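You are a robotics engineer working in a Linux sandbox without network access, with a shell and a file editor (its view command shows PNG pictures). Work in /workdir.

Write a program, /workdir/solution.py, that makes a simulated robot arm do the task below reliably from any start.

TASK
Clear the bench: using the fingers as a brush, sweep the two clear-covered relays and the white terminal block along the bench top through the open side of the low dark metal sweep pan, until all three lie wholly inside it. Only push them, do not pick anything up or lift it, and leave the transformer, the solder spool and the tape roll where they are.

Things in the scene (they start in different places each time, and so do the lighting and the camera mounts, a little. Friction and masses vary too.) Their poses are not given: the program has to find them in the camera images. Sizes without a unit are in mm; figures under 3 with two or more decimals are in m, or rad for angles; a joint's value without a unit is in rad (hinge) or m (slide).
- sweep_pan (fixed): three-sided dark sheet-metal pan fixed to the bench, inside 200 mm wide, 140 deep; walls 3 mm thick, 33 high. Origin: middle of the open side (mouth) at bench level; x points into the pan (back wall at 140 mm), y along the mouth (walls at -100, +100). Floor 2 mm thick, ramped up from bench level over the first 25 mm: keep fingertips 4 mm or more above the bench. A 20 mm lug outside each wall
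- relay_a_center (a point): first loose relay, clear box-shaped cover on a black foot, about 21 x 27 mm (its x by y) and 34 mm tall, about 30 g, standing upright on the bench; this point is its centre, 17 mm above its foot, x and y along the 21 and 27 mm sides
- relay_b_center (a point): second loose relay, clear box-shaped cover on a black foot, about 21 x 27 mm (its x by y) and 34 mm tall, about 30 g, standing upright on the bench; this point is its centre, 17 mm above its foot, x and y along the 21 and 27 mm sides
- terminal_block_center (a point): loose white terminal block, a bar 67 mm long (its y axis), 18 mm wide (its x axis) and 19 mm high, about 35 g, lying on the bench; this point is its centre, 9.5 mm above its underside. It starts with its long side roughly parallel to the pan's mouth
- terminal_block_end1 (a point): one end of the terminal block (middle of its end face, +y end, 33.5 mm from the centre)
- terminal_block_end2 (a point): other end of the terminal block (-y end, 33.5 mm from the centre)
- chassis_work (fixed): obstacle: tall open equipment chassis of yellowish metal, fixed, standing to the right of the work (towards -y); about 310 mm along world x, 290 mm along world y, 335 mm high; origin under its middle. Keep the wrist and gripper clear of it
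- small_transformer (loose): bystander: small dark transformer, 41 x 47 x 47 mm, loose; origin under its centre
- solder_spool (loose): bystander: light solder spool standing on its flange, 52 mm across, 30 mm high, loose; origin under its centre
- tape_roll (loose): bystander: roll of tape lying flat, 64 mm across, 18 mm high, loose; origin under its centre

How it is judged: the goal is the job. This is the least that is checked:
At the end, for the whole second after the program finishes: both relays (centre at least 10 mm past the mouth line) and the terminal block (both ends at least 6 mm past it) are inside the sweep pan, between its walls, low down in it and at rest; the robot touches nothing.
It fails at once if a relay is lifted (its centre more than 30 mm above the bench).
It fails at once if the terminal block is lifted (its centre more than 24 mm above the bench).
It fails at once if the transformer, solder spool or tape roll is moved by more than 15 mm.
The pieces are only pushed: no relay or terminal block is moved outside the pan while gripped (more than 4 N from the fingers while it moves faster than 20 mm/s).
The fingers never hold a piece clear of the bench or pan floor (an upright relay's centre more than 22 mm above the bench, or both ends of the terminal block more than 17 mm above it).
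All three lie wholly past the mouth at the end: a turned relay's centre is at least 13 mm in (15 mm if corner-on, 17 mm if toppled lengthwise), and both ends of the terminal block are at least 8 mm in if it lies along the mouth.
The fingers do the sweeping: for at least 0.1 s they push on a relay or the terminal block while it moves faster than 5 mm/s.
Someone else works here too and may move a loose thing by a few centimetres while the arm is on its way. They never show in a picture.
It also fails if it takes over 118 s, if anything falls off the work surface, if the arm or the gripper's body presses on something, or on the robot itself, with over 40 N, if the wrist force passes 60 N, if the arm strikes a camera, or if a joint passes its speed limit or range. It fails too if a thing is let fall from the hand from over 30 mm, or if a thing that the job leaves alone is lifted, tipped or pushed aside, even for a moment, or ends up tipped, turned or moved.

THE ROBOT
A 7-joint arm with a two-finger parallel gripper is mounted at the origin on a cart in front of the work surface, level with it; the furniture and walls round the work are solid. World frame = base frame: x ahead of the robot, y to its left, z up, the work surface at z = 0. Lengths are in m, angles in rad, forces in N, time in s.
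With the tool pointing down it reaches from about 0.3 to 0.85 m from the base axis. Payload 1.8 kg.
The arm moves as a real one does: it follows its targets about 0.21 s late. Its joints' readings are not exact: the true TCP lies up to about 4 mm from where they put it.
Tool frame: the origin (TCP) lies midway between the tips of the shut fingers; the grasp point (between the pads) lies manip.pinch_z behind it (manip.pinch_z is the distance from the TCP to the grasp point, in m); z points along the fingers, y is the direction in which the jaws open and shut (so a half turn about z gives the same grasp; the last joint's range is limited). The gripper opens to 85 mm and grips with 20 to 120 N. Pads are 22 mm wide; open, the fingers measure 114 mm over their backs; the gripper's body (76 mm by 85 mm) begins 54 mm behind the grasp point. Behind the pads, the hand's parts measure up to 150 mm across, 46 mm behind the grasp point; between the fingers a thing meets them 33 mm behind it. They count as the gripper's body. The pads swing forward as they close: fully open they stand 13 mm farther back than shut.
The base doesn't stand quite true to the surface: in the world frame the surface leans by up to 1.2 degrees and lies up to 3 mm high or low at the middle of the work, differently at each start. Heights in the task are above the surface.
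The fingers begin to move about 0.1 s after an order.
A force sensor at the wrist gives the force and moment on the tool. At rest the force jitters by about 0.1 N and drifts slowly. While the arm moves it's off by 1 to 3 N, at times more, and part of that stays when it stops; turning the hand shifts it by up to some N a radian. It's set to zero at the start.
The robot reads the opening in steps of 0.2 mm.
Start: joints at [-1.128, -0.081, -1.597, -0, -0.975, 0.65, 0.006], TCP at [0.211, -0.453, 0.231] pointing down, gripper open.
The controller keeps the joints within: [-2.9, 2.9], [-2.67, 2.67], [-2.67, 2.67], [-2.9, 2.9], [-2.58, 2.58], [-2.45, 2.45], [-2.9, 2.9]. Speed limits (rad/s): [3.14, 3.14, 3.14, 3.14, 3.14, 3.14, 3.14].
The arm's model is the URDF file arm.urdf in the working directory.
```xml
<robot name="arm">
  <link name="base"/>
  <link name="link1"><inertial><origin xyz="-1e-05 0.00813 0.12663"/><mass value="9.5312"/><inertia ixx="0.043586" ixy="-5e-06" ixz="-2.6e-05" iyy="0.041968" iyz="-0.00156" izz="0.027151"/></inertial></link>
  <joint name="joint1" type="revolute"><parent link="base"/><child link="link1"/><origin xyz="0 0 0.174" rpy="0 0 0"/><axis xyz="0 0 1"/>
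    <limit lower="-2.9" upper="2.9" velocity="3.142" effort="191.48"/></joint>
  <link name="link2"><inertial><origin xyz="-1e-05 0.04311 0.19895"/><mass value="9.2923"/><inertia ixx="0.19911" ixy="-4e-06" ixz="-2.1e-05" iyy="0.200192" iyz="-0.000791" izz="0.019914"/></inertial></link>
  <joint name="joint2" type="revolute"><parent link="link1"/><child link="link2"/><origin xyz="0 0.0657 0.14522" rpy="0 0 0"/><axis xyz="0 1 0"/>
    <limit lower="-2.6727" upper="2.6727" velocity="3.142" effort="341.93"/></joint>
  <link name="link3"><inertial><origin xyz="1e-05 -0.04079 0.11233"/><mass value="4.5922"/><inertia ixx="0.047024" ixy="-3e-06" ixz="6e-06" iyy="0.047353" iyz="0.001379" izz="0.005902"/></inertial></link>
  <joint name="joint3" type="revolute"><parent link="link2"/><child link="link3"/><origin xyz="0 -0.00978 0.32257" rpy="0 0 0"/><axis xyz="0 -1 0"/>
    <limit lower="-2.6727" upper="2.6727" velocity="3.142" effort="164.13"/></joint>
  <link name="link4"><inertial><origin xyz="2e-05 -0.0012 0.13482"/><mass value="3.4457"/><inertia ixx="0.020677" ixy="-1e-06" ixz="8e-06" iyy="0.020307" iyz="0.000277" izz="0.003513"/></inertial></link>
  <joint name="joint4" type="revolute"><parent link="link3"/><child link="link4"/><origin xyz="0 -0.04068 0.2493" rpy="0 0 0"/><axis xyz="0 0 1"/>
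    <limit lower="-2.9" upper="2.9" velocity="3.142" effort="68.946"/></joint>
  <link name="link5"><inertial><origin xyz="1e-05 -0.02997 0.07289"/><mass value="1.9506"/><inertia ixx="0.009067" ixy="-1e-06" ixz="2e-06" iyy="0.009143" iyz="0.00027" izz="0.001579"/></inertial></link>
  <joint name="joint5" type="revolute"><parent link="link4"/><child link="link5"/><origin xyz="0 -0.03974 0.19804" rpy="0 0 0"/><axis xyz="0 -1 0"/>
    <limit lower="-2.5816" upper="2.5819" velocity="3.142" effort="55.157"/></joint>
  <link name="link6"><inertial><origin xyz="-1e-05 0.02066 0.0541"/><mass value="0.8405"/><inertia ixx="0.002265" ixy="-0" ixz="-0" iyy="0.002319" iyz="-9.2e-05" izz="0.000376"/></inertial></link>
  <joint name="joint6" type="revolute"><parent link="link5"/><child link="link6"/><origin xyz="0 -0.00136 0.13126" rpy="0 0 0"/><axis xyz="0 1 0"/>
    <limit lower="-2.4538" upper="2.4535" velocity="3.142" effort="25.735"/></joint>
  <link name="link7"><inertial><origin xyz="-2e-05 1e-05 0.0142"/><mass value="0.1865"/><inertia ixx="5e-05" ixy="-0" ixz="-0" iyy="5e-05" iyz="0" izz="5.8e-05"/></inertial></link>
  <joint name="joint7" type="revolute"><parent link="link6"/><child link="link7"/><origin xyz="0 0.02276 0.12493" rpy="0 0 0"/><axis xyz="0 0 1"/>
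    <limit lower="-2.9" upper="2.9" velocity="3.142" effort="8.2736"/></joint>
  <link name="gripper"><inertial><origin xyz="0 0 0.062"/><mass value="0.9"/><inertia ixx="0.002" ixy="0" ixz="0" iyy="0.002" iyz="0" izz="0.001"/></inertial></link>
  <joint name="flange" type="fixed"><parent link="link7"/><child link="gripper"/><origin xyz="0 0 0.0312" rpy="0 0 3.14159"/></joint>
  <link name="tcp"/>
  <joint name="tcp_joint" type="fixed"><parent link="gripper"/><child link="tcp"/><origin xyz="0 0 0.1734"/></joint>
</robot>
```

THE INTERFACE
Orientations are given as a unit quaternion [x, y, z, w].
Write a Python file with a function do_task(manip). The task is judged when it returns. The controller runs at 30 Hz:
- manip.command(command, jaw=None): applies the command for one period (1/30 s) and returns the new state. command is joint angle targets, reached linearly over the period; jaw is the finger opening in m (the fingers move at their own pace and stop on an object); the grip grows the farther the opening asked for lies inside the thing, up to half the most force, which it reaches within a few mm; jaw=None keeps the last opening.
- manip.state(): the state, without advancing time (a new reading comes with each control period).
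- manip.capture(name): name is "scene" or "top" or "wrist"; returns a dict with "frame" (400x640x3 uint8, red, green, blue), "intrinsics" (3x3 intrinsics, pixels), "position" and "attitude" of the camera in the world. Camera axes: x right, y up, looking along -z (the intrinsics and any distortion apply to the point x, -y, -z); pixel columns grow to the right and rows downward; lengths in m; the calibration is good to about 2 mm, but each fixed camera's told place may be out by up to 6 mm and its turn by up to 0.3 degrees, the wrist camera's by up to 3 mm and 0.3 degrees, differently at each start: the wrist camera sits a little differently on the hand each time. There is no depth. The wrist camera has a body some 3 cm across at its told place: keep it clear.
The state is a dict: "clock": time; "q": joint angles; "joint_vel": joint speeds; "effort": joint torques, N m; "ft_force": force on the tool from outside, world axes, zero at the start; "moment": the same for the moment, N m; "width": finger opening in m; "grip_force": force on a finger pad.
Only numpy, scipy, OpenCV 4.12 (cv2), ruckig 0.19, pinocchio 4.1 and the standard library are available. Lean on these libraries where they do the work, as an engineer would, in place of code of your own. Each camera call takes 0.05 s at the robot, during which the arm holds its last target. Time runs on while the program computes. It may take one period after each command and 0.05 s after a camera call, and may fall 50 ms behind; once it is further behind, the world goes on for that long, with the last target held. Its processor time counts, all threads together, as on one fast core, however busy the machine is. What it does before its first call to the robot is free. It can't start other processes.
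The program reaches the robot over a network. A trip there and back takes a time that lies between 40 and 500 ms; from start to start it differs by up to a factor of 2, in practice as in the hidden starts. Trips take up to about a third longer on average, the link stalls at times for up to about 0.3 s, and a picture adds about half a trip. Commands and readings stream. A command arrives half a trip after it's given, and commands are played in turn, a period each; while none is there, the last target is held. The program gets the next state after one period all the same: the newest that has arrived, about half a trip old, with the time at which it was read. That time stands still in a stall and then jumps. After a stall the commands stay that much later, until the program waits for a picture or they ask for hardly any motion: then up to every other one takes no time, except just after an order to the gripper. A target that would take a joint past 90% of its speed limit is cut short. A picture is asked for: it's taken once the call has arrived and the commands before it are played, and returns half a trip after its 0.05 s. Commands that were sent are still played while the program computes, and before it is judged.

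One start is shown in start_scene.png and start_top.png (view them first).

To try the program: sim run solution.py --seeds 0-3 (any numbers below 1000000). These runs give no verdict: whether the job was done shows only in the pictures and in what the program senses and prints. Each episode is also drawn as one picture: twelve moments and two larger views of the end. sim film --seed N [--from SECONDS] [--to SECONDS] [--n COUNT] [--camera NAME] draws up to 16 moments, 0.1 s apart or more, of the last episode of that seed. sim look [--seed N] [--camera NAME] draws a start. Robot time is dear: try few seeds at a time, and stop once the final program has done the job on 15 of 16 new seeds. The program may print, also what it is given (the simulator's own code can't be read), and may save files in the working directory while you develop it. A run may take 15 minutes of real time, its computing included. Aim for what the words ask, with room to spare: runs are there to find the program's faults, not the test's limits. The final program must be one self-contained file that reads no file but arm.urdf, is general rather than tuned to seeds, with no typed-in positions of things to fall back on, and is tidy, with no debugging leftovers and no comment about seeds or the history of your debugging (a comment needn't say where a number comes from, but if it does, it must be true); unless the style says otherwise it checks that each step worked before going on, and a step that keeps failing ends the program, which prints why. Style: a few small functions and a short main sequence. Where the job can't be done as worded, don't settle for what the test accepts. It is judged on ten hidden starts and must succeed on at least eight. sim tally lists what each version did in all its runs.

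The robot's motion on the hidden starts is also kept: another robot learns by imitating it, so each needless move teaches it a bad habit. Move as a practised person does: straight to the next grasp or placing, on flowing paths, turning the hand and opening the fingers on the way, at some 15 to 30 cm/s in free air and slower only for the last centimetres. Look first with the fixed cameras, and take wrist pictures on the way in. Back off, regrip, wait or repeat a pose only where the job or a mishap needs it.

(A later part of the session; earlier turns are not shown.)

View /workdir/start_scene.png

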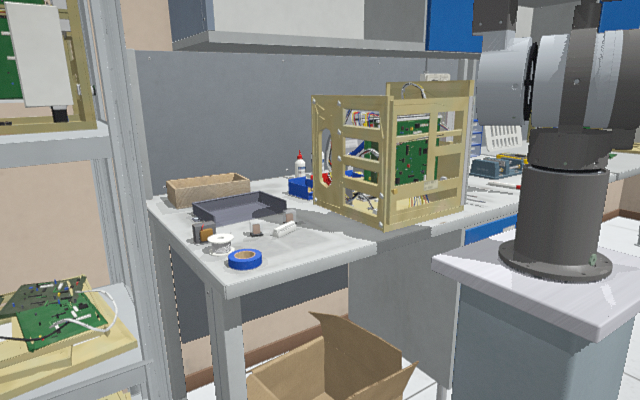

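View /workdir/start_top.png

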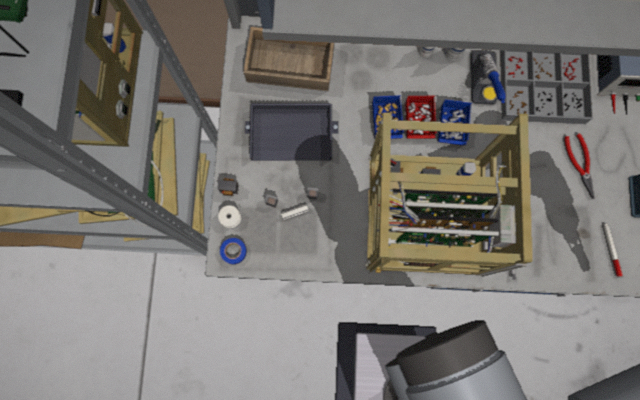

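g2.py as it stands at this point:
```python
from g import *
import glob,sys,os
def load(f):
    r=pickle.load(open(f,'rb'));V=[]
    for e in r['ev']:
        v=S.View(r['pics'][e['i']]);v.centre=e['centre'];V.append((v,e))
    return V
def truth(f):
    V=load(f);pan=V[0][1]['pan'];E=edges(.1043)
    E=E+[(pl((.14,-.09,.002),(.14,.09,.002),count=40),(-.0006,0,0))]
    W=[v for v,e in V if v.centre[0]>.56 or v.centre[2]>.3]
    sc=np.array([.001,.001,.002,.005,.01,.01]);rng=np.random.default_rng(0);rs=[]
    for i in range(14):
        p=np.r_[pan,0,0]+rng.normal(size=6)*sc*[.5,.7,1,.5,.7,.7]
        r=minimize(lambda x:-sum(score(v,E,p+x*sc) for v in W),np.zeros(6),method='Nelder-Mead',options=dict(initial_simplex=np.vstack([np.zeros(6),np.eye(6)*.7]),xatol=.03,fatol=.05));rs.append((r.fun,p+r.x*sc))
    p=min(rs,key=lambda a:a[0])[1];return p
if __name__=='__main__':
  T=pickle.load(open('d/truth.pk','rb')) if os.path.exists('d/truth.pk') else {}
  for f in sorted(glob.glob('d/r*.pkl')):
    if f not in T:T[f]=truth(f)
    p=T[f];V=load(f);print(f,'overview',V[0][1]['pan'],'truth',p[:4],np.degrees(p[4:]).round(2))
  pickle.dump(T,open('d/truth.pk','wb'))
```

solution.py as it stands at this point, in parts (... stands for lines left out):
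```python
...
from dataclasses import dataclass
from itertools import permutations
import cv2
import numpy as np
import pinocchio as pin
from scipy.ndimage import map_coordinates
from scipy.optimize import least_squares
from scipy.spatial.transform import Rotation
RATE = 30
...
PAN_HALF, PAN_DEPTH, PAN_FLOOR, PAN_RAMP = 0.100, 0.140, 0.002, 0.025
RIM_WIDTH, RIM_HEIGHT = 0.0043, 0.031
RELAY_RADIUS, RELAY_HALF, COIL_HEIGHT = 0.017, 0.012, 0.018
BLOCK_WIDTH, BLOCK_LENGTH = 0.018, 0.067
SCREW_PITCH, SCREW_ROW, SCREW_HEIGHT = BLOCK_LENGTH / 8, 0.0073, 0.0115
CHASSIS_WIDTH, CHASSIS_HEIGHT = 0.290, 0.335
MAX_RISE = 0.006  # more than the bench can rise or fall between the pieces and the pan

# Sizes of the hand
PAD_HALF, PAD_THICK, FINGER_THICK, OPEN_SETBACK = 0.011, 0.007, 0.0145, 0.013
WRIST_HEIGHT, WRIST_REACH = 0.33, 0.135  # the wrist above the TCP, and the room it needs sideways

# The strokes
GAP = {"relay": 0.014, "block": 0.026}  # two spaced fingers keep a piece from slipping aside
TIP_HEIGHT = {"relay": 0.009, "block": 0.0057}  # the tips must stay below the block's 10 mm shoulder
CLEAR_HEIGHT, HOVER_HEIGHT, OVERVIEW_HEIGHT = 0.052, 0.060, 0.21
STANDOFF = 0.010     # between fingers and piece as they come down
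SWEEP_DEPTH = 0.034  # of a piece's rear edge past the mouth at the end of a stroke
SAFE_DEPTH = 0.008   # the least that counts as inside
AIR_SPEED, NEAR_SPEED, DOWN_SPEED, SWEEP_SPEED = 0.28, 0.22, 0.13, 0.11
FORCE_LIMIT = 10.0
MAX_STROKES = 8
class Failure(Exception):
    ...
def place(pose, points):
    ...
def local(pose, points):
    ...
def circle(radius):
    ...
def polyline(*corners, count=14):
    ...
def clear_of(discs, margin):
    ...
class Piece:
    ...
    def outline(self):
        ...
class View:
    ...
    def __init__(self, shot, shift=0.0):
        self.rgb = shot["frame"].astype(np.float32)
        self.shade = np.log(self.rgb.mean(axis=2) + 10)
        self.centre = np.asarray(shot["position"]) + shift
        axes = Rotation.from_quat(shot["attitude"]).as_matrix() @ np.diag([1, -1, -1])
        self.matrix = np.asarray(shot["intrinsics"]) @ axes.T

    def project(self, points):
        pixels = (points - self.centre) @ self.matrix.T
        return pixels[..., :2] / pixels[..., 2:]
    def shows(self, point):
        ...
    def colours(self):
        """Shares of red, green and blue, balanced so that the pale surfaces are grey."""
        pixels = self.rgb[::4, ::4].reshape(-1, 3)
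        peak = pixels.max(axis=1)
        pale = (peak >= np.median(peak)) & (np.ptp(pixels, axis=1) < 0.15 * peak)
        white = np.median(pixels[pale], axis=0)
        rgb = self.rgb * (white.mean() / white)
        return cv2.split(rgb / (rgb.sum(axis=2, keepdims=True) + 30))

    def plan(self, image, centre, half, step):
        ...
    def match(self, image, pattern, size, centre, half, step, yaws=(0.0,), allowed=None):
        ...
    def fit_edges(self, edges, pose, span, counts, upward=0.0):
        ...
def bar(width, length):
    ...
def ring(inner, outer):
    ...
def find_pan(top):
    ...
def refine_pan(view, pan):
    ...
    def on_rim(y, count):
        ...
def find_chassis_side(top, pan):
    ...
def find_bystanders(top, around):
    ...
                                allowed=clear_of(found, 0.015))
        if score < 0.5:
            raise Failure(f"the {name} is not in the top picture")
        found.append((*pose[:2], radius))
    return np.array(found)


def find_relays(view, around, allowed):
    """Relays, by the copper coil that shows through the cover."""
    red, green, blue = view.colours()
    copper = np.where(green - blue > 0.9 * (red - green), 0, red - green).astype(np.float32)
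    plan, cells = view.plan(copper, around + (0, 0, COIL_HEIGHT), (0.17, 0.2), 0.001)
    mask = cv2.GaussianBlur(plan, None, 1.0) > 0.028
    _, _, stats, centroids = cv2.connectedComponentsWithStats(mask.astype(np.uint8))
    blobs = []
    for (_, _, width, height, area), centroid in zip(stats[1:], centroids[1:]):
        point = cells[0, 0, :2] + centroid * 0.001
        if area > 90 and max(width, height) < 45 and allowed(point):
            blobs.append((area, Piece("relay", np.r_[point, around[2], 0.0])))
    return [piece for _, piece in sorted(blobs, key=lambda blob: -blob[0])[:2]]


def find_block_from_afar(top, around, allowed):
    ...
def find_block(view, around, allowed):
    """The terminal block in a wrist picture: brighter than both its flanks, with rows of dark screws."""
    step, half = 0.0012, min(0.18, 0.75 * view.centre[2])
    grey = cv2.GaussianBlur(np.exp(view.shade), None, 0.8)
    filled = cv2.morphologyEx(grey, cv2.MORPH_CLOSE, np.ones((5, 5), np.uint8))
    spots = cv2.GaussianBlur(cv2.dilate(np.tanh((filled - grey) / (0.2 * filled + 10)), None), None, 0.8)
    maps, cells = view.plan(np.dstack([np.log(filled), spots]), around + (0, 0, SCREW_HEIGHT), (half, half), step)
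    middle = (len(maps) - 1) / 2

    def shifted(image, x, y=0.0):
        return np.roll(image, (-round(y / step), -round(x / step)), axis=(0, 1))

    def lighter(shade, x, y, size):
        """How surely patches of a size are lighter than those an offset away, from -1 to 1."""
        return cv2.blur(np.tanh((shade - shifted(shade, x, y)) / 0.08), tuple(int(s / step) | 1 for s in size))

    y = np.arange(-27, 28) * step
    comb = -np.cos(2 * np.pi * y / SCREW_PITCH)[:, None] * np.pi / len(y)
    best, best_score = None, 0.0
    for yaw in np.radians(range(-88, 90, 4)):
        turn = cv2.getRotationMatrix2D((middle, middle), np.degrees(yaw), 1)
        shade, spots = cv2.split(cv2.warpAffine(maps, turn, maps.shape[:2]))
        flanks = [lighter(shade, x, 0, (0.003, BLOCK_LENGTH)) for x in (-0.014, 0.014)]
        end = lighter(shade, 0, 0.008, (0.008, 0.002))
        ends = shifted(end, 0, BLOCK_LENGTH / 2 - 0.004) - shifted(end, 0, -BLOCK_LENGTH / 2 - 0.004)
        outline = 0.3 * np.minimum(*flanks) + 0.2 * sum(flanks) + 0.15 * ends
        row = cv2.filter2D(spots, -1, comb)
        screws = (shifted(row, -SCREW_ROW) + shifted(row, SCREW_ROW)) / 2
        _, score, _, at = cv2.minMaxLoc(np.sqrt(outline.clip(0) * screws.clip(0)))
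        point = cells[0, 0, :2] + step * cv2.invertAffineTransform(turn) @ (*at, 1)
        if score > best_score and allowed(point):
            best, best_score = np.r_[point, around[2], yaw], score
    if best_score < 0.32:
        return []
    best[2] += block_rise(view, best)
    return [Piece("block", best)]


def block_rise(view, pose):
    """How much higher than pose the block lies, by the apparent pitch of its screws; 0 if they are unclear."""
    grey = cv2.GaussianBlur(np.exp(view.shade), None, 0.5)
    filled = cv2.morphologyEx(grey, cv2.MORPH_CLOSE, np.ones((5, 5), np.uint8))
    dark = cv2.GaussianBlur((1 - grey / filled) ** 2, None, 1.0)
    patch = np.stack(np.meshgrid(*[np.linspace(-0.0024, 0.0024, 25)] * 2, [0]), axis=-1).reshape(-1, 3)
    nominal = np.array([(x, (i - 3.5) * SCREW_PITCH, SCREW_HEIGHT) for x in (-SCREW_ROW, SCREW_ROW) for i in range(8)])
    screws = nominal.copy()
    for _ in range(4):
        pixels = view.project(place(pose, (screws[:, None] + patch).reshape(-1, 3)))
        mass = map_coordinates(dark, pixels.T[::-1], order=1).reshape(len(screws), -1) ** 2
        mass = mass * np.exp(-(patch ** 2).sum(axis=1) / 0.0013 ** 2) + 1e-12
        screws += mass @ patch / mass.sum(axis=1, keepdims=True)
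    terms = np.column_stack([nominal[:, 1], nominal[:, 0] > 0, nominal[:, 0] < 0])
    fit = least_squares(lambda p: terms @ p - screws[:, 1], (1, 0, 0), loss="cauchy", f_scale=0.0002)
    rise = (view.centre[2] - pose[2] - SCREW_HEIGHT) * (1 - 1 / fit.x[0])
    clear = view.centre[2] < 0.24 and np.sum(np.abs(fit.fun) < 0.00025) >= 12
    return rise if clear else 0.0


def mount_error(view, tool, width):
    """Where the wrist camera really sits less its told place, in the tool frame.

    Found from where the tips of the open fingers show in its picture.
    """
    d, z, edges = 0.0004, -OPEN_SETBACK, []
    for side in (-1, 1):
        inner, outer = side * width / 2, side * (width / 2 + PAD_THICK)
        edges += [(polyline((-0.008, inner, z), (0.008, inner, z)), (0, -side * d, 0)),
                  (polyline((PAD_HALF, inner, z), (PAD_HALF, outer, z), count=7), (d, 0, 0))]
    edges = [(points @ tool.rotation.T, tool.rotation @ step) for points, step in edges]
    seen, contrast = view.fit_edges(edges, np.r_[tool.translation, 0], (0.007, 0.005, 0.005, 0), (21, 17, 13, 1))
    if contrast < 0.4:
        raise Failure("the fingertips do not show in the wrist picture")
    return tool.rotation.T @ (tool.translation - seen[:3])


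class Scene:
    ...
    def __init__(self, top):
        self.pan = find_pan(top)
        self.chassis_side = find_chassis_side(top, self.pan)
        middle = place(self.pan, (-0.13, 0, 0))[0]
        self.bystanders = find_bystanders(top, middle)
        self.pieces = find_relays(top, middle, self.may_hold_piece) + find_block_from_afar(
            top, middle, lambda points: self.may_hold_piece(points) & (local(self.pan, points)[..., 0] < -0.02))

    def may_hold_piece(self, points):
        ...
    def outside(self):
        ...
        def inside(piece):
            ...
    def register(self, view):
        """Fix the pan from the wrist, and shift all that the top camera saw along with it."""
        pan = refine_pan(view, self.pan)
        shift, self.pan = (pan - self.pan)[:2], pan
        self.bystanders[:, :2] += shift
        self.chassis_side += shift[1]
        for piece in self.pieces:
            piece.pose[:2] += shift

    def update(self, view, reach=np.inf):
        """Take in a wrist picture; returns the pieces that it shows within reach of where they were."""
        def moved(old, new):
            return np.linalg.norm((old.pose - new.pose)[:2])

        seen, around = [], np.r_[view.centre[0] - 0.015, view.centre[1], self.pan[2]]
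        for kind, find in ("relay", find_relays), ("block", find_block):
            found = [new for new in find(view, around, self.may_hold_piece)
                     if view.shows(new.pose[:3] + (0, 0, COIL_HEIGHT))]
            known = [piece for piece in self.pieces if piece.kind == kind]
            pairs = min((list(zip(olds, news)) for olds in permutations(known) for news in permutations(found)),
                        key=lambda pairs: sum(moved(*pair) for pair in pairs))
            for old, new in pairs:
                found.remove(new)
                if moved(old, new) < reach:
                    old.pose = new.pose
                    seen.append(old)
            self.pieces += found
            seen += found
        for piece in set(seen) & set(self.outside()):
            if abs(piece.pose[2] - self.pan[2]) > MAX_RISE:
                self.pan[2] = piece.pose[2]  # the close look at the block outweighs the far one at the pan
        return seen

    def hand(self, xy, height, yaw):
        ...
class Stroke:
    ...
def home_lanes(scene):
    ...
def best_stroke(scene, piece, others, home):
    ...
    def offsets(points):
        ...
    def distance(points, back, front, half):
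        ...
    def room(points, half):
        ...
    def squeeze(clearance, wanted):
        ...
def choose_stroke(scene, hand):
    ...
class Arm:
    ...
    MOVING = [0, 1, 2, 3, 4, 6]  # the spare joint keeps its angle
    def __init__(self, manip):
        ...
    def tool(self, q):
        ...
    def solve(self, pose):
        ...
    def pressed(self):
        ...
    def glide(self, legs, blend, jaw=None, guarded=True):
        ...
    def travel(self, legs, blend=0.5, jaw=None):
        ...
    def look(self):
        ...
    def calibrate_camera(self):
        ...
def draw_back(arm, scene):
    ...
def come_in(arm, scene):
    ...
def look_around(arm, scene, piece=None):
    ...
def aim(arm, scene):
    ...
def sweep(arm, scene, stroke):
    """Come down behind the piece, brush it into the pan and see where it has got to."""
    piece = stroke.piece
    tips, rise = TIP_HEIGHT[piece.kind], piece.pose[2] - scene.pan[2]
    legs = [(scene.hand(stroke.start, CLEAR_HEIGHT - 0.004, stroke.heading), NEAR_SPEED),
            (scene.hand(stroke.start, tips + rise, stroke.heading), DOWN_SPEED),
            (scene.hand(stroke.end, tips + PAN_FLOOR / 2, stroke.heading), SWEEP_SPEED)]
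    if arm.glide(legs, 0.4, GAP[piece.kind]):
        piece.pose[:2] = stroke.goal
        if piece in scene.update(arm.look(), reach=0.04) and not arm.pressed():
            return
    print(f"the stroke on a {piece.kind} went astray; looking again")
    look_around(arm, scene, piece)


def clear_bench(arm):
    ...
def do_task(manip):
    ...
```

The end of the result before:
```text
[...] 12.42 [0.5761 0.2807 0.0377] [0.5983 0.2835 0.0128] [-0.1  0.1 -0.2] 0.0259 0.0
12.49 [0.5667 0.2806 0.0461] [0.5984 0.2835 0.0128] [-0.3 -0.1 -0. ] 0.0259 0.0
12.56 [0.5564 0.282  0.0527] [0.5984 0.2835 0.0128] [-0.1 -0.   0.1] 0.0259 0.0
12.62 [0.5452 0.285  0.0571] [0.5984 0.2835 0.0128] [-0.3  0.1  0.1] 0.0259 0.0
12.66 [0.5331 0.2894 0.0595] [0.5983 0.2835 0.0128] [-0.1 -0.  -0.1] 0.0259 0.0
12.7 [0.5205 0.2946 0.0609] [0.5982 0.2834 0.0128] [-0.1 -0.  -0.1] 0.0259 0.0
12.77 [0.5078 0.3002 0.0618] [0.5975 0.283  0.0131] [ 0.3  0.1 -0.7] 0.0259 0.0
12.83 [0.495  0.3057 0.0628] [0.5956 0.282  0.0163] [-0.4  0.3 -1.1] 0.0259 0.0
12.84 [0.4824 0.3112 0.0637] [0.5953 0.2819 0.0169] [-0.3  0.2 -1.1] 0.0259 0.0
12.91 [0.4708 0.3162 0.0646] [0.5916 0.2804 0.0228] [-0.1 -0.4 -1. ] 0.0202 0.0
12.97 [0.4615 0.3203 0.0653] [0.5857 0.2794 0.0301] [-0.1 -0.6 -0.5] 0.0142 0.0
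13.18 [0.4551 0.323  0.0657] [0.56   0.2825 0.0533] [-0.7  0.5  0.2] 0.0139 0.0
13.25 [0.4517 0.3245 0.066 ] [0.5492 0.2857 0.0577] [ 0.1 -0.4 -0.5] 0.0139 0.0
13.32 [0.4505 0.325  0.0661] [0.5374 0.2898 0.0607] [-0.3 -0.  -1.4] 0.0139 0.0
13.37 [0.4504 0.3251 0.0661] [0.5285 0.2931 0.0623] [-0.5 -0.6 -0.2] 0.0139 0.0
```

```bash
cd /workdir; cat > k.py <<'E'
from g2 import *
src=open('solution.py').read().replace("    return rise if clear else 0.0","    return rise,fit.fun,screws,dark,mass.sum(1)")
G={};exec(src,G)
ims=[]
for f in sorted(glob.glob('d/r*.pkl')):
    for v,e in load(f):
        for kind,pose,seen in e['pieces']:
            if kind=='block' and seen and .18<v.centre[2]<.24:
                p=pose.copy();p[2]=e['pan'][2];rise,res,sc,dark,m=G['block_rise'](v,p);n=(abs(res)<.00025).sum()
                print(f,round(rise*1e3,1),n,'off',(S.local(np.r_[v.centre,0],p)*1e3).round(), (res*1e3).round(1) if n<15 else '')
                if n<14 and abs(p[1]-v.centre[1])<.07:
                    c=v.project(p[:3]+[0,0,.011]).astype(int);o=c-[70,40]
                    im=cv2.resize(np.hstack([v.rgb[o[1]:o[1]+80,o[0]:o[0]+140,::-1],np.dstack([dark[o[1]:o[1]+80,o[0]:o[0]+140]/dark[o[1]:o[1]+80,o[0]:o[0]+140].max()*255]*3)]).astype('u1'),None,fx=6,fy=6,interpolation=cv2.INTER_NEAREST)
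                    for q in v.project(S.place(p,sc)):cv2.circle(im,tuple(((q-o)*6+2.5).round().astype(int)),2,(0,0,255),-1)
                    ims.append(im)
cv2.imwrite('d/o.png',np.vstack(ims[:4]))
E
python3 k.py
```

View /workdir/d/o.png

```text
d/r1495.pkl -3.0 11 off [-27. -12.] [-0.8  0.3 -0.6  0.1 -0.3  0.1 -0.5  0.  -0.   0.  -0.  -0.   0.  -0.   0.1 -0. ]
d/r1725.pkl -0.7 16 off [23. 53.] 
d/r1725.pkl 1.1 16 off [-47.   5.] 
d/r1792.pkl 0.8 15 off [-38.  -2.] 
d/r1800.pkl -1.8 16 off [-40. -14.] 
d/r1806.pkl 2.8 16 off [-34. 124.] 
d/r1806.pkl 2.6 16 off [-37.  67.] 
d/r1806.pkl 0.7 12 off [-44.   9.] [ 0.1 -0.  -0.1  0.2  0.1 -0.  -0.  -0.1 -0.9 -0.6 -0.6  1.2  0.1  0.   0.1 -0. ]
d/r1824.pkl 3.6 9 off [ -4. 121.] [-2.5 -2.3 -2.6 -2.4 -2.7 -0.2  0.1  0.3  0.2 -0.   0.  -0.1  0.1 -0.1  0.4 -0.1]
d/r1824.pkl 4.1 16 off [-14.  64.] 
d/r1824.pkl 3.3 16 off [-36.   4.] 
d/r1867.pkl -2.1 14 off [-40.  -6.] [-0.   0.  -0.  -0.   0.1  0.   0.  -0.  -0.   0.1 -0.  -0.   0.4  0.1 -0.3 -0. ]
d/r1870.pkl -0.2 15 off [-15.  65.] 
d/r1870.pkl 0.0 16 off [-51.   2.] 
d/r1901.pkl 1.0 15 off [-24. -21.] 
d/r1941.pkl -2.5 16 off [-40.  -6.] 
d/r1958.pkl 0.3 16 off [-39. -16.] 
d/r1977.pkl 3.2 16 off [-48.  73.] 
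d/r1977.pkl 3.6 16 off [-44.   5.] 
d/r2090.pkl 4.2 16 off [-35. -13.] 
d/r2121.pkl 0.8 14 off [-13. 101.] [ 0.   0.4 -0.   0.  -0.1 -0.1  0.6 -0.1 -0.  -0.  -0.1  0.1  0.  -0.   0.1 -0. ]
d/r2121.pkl 0.7 16 off [-29.  49.] 
d/r2121.pkl 0.9 15 off [-37.   4.] 
d/r2230.pkl 3.9 16 off [-12.  53.] 
d/r2230.pkl 4.1 15 off [-42.   2.] 
d/r2273.pkl 2.1 16 off [-14.  33.] 
d/r2273.pkl 2.2 16 off [-27.   5.]
```

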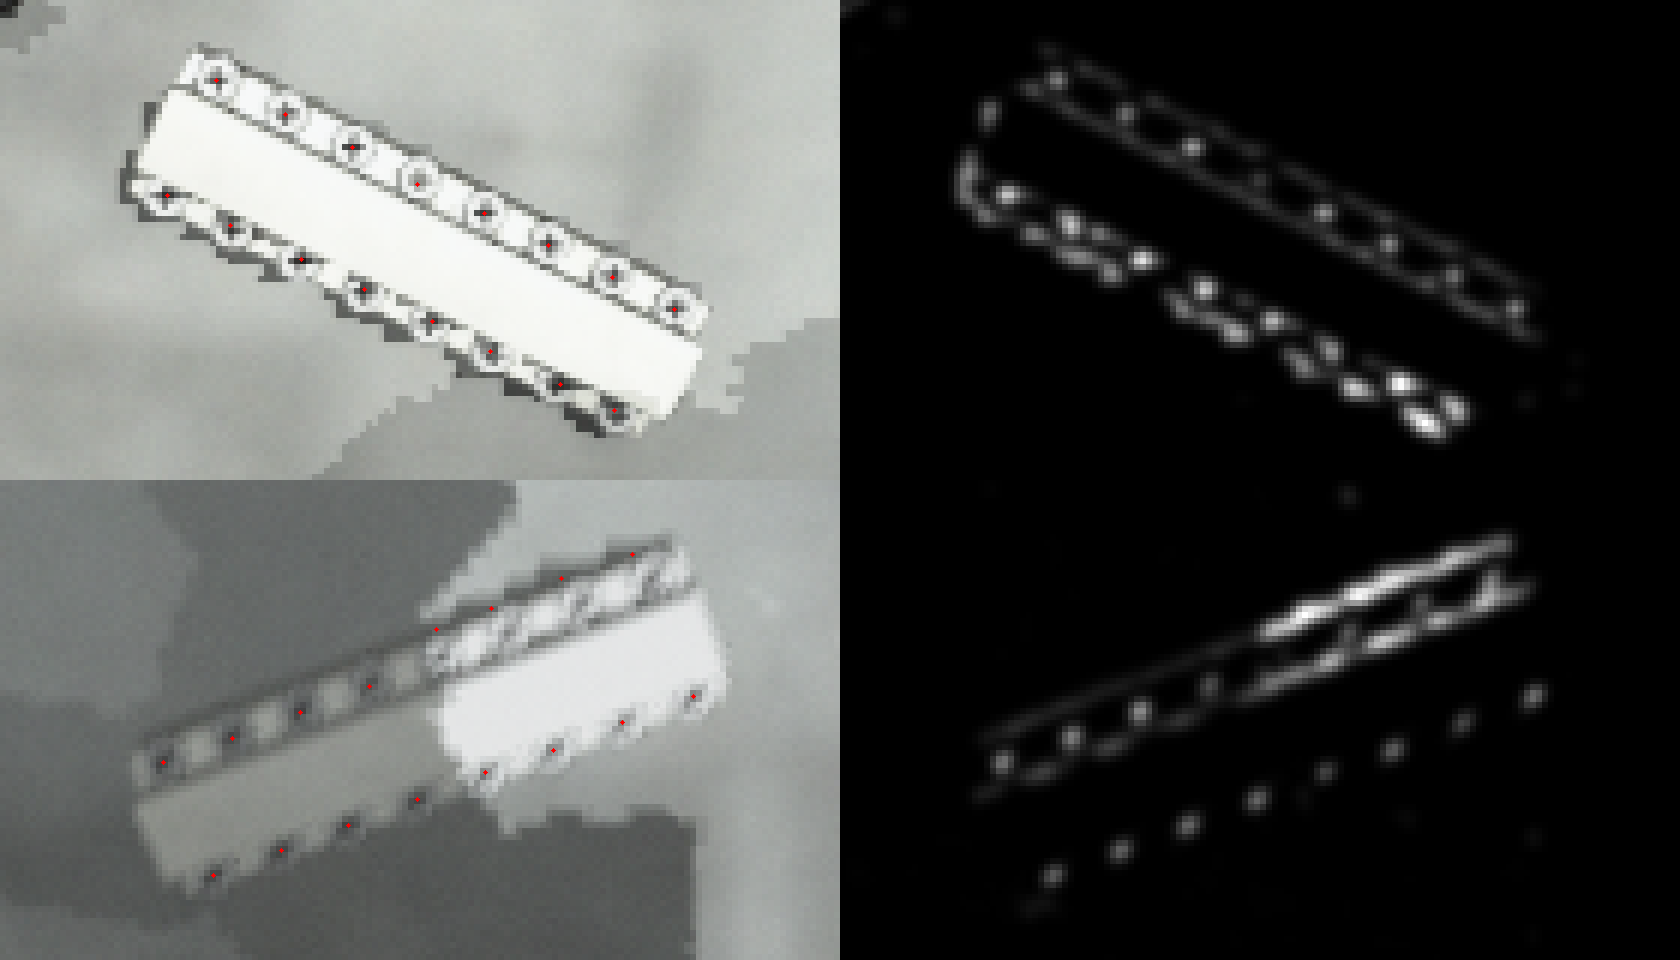

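```bash
cd /workdir; python3 - <<'E'
s=open('solution.py').read()
def rep(a,b):
    global s
    assert a in s,a
    s=s.replace(a,b)
def cut(a,b,new):
    global s
    i=s.index(a);j=s.index(b,i);s=s[:i]+new+s[j:]
rep('''        self.matrix = np.asarray(shot["intrinsics"]) @ axes.T
''','''        self.matrix = np.asarray(shot["intrinsics"]) @ axes.T
        pixels = self.rgb[::4, ::4].reshape(-1, 3)
        peak = pixels.max(axis=1)
        self.white = np.median(pixels[(peak >= np.median(peak)) & (np.ptp(pixels, axis=1) < 0.15 * peak)], axis=0)
''')
cut("        pixels = self.rgb[::4, ::4].reshape(-1, 3)\n        peak = pixels.max(axis=1)\n        pale","        return cv2.split(rgb","        rgb = self.rgb * (self.white.mean() / self.white)\n")
cut("    if best_score < 0.32:","def block_rise",'''    return [Piece("block", best)] if best_score > 0.32 else []


''')
rep('''def block_rise(view, pose):
    """How much higher than pose the block lies, by the apparent pitch of its screws; 0 if they are unclear."""
''','''def height_under_block(view, pose):
    """World z of the bench under the block, by the apparent pitch of its screws; None if they are unclear."""
''')
cut("    terms = np.column_stack","def mount_error",'''    drift = screws[:, 0] - nominal[:, 0]
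    in_row = np.abs(drift - np.median(drift)) < 0.001
    terms = np.column_stack([nominal[:, 1], nominal[:, 0] > 0, nominal[:, 0] < 0])
    fit = least_squares(lambda p: in_row * (terms @ p - screws[:, 1]), (1, 0, 0), loss="cauchy", f_scale=0.0002)
    if view.centre[2] > 0.24 or np.sum(in_row & (np.abs(fit.fun) < 0.00025)) < 9:
        return None
    return pose[2] + (view.centre[2] - pose[2] - SCREW_HEIGHT) * (1 - 1 / fit.x[0])


''')
rep('''        self.chassis_side = find_chassis_side(top, self.pan)
''','''        self.bench = 0.0  # its height where the pieces lie; at the mouth it is the pan's z
        self.white = top.white
        self.chassis_side = find_chassis_side(top, self.pan)
''')
rep('''        self.bystanders[:, :2] += shift
''','''        self.bench = pan[2] - 0.001  # until it is measured, low is the safer side for the block
        self.white = view.white
        self.bystanders[:, :2] += shift
''')
rep('''        seen, around = [],''','''        view.white = self.white  # a close picture of the pan would tint its own balance
        seen, around = [],''')
cut("        for piece in set(seen) &","    def hand(",'''        for piece in self.outside():
            if piece.kind == "block" and piece in seen:
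                self.level(height_under_block(view, piece.pose))
        return seen

    def level(self, height):
        """Take in a height measured at the block; it outweighs the farther look at the pan if they clash."""
        if height is not None:
            self.bench = height
            if abs(height - self.pan[2]) > MAX_RISE:
                self.pan[2] = height

''')
rep("piece.pose[2] - scene.pan[2]","scene.bench - scene.pan[2]")
rep('''TIP_HEIGHT = {"relay": 0.009, "block": 0.0057}  # the tips must stay below the block's 10 mm shoulder''',
'''TIP_HEIGHT = {"relay": 0.009, "block": 0.005}  # on the block's shoulder, about 10 mm up, the tips would jam''')
rep("tips + PAN_FLOOR / 2","tips + 0.75 * PAN_FLOOR")
cut("    copper = np.where","    blobs = []",'''    copper = np.where(green - blue > 1.2 * (red - green), 0, red - green).astype(np.float32)
    plan, cells = view.plan(np.dstack([copper, red - blue]), around + (0, 0, COIL_HEIGHT), (0.17, 0.2), 0.001)
    mask = cv2.GaussianBlur(plan[..., 0], None, 1.0) > 0.024
    _, labels, stats, centroids = cv2.connectedComponentsWithStats(mask.astype(np.uint8))
''')
rep('''    for (_, _, width, height, area), centroid in zip(stats[1:], centroids[1:]):
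        point = cells[0, 0, :2] + centroid * 0.001
        if area > 90 and max(width, height) < 45 and allowed(point):
''','''    for label in np.flatnonzero((stats[:, 4] > 90) & (stats[:, 2:4].max(axis=1) < 45)):
        point, area = cells[0, 0, :2] + centroids[label] * 0.001, stats[label, 4]
        muted = np.median(plan[labels == label, 1]) < 0.19  # the cover pales the copper; bare windings are vivid
        if muted and allowed(point):
''')
open('solution.py','w').write(s)
s=open('wrap.txt').read()
s=s.replace("z{p.pose[2]*1e3:.1f} ","z{s.bench*1e3:.1f} ")
open('wrap.txt','w').write(s)
E
cat > k.py <<'E'
from g2 import *
src=open('solution.py').read().replace("        if muted and allowed(point):","        B.append((point,area,np.median(plan[labels == label, 1]),allowed(point)))\n        if muted and allowed(point):")
G={'B':[]};exec(src,G);rel=[];oth=[]
for f in sorted(glob.glob('d/r*.pkl')):
    r=pickle.load(open(f,'rb'));E=G['Scene'](G['View'](r['pics'][0]));V=load(f);hs=[];miss=[]
    for n,(v,e) in enumerate(V):
        v.white=V[0][0].white if n else v.white
        if n==0:w=v.white
        E.pan=e['pan'];E.bystanders=e['by'];G['B'].clear()
        R=G['find_relays'](v,np.r_[v.centre[0]-.015,v.centre[1],e['pan'][2]],E.may_hold_piece)
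        K=[p for k,p,s in e['pieces'] if k=='relay']
        for pt,a,rb,al in G['B']:
            (rel if min(np.linalg.norm(pt-k[:2]) for k in K)<.015 else oth).append((a,rb,al))
        for k in K:
            if v.shows(k[:3]+[0,0,.018]):
                d=min([np.linalg.norm((x.pose-k)[:2]) for x in R]+[1])
                if d>.002:miss.append((n,round(d*1e3)))
        for kind,pose,seen in e['pieces']:
            if kind=='block' and seen and .18<v.centre[2]<.24:
                p=pose.copy();p[2]=e['pan'][2];h=G['height_under_block'](v,p);hs.append(None if h is None else round(float(h)*1e3,1))
    print(f,hs,miss)
rel=np.array(rel);oth=np.array(oth);print(np.percentile(rel[:,:2],[0,5,50,95,100],axis=0),rel[:,2].min());print(oth[oth[:,2]>0]);print(np.percentile(oth[:,1],[0,5,50,100]))
E
python3 k.py; for s in $(seq 36 71); do sim look --seed $s --camera top >/dev/null; done; python3 t.py top | tail -36
```

View /workdir/d/m1.png

```text
d/r1495.pkl [3.0] [(4, 7)]
d/r1725.pkl [-2.2, -0.5] []
d/r1792.pkl [4.4] []
d/r1800.pkl [-0.6] []
d/r1806.pkl [4.1, 3.8, 3.1] []
d/r1824.pkl [5.5, 5.3, 4.6] []
d/r1867.pkl [2.2] []
d/r1870.pkl [4.3, 4.5] []
d/r1901.pkl [1.2] []
d/r1941.pkl [3.5] []
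d/r1958.pkl [2.6] []
d/r1977.pkl [1.7, 2.1] []
d/r2090.pkl [4.2] []
d/r2121.pkl [0.5, 0.2, 0.4] []
d/r2230.pkl [4.0, 4.5] []
d/r2273.pkl [2.1, 2.2] []
[[113.       0.0548]
 [202.4      0.058 ]
 [288.       0.0712]
 [422.8      0.0892]
 [493.       0.103 ]] 1.0
[]
[0.0763 0.1213 0.1907 0.2344]
37 [0.87, 0.76, 0.84, 0.83, 0.84, 0.67] 3 0.13
38 [0.84, 0.87, 0.85, 0.84, 0.84, 0.72] 3 0.12
39 [0.87, 0.85, 0.85, 0.82, 0.86, 0.62] 3 0.12
40 [0.89, 0.86, 0.84, 0.83, 0.86, 0.74] 3 0.12
41 [0.87, 0.86, 0.85, 0.82, 0.86, 0.7] 3 0.12
42 [0.84, 0.76, 0.85, 0.83, 0.85, 0.73] 3 0.12
43 [0.77, 0.74, 0.83, 0.82, 0.85, 0.62] 3 0.12
44 [0.89, 0.84, 0.83, 0.83, 0.82, 0.73] 3 0.12
45 [0.86, 0.82, 0.84, 0.77, 0.85, 0.7] 3 0.12
46 [0.77, 0.74, 0.85, 0.81, 0.83, 0.66] 3 0.12
47 [0.81, 0.83, 0.85, 0.82, 0.81, 0.58] 3 0.12
48 [0.87, 0.9, 0.85, 0.82, 0.84, 0.72] 3 0.13
49 [0.79, 0.7, 0.84, 0.81, 0.86, 0.66] 3 0.12
50 [0.89, 0.8, 0.83, 0.84, 0.84, 0.71] 3 0.12
51 [0.84, 0.83, 0.84, 0.8, 0.84, 0.72] 3 0.12
52 [0.85, 0.89, 0.85, 0.81, 0.84, 0.67] 3 0.13
53 [0.89, 0.8, 0.84, 0.83, 0.85, 0.68] 3 0.12
54 [0.83, 0.83, 0.84, 0.83, 0.86, 0.67] 3 0.12
55 [0.87, 0.7, 0.82, 0.85, 0.83, 0.63] 3 0.13
56 [0.7, 0.8, 0.85, 0.83, 0.87, 0.71] 3 0.12
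57 [0.83, 0.77, 0.85, 0.79, 0.85, 0.7] 3 0.16
58 [0.85, 0.82, 0.85, 0.83, 0.85, 0.49] 3 0.14
59 [0.91, 0.8, 0.81, 0.83, 0.78, 0.68] 3 0.13
60 [0.88, 0.8, 0.85, 0.84, 0.82, 0.76] 3 0.12
61 [0.87, 0.76, 0.83, 0.81, 0.83, 0.66] 3 0.12
62 [0.82, 0.85, 0.86, 0.83, 0.87, 0.63] 3 0.12
63 [0.89, 0.89, 0.85, 0.83, 0.86, 0.71] 3 0.12
64 [0.89, 0.77, 0.82, 0.81, 0.83, 0.72] 3 0.12
65 [0.71, 0.8, 0.85, 0.83, 0.83, 0.69] 3 0.12
66 [0.84, 0.7, 0.84, 0.8, 0.84, 0.69] 3 0.12
67 [0.84, 0.84, 0.85, 0.83, 0.85, 0.74] 3 0.12
68 [0.82, 0.74, 0.84, 0.79, 0.85, 0.71] 3 0.12
69 [0.81, 0.72, 0.82, 0.79, 0.83, 0.52] 3 0.12
70 [0.9, 0.74, 0.82, 0.85, 0.81, 0.76] 3 0.12
71 [0.88, 0.73, 0.83, 0.82, 0.82, 0.7] 3 0.12
72 [0.87, 0.74, 0.81, 0.84, 0.83, 0.7] 3 0.12
```

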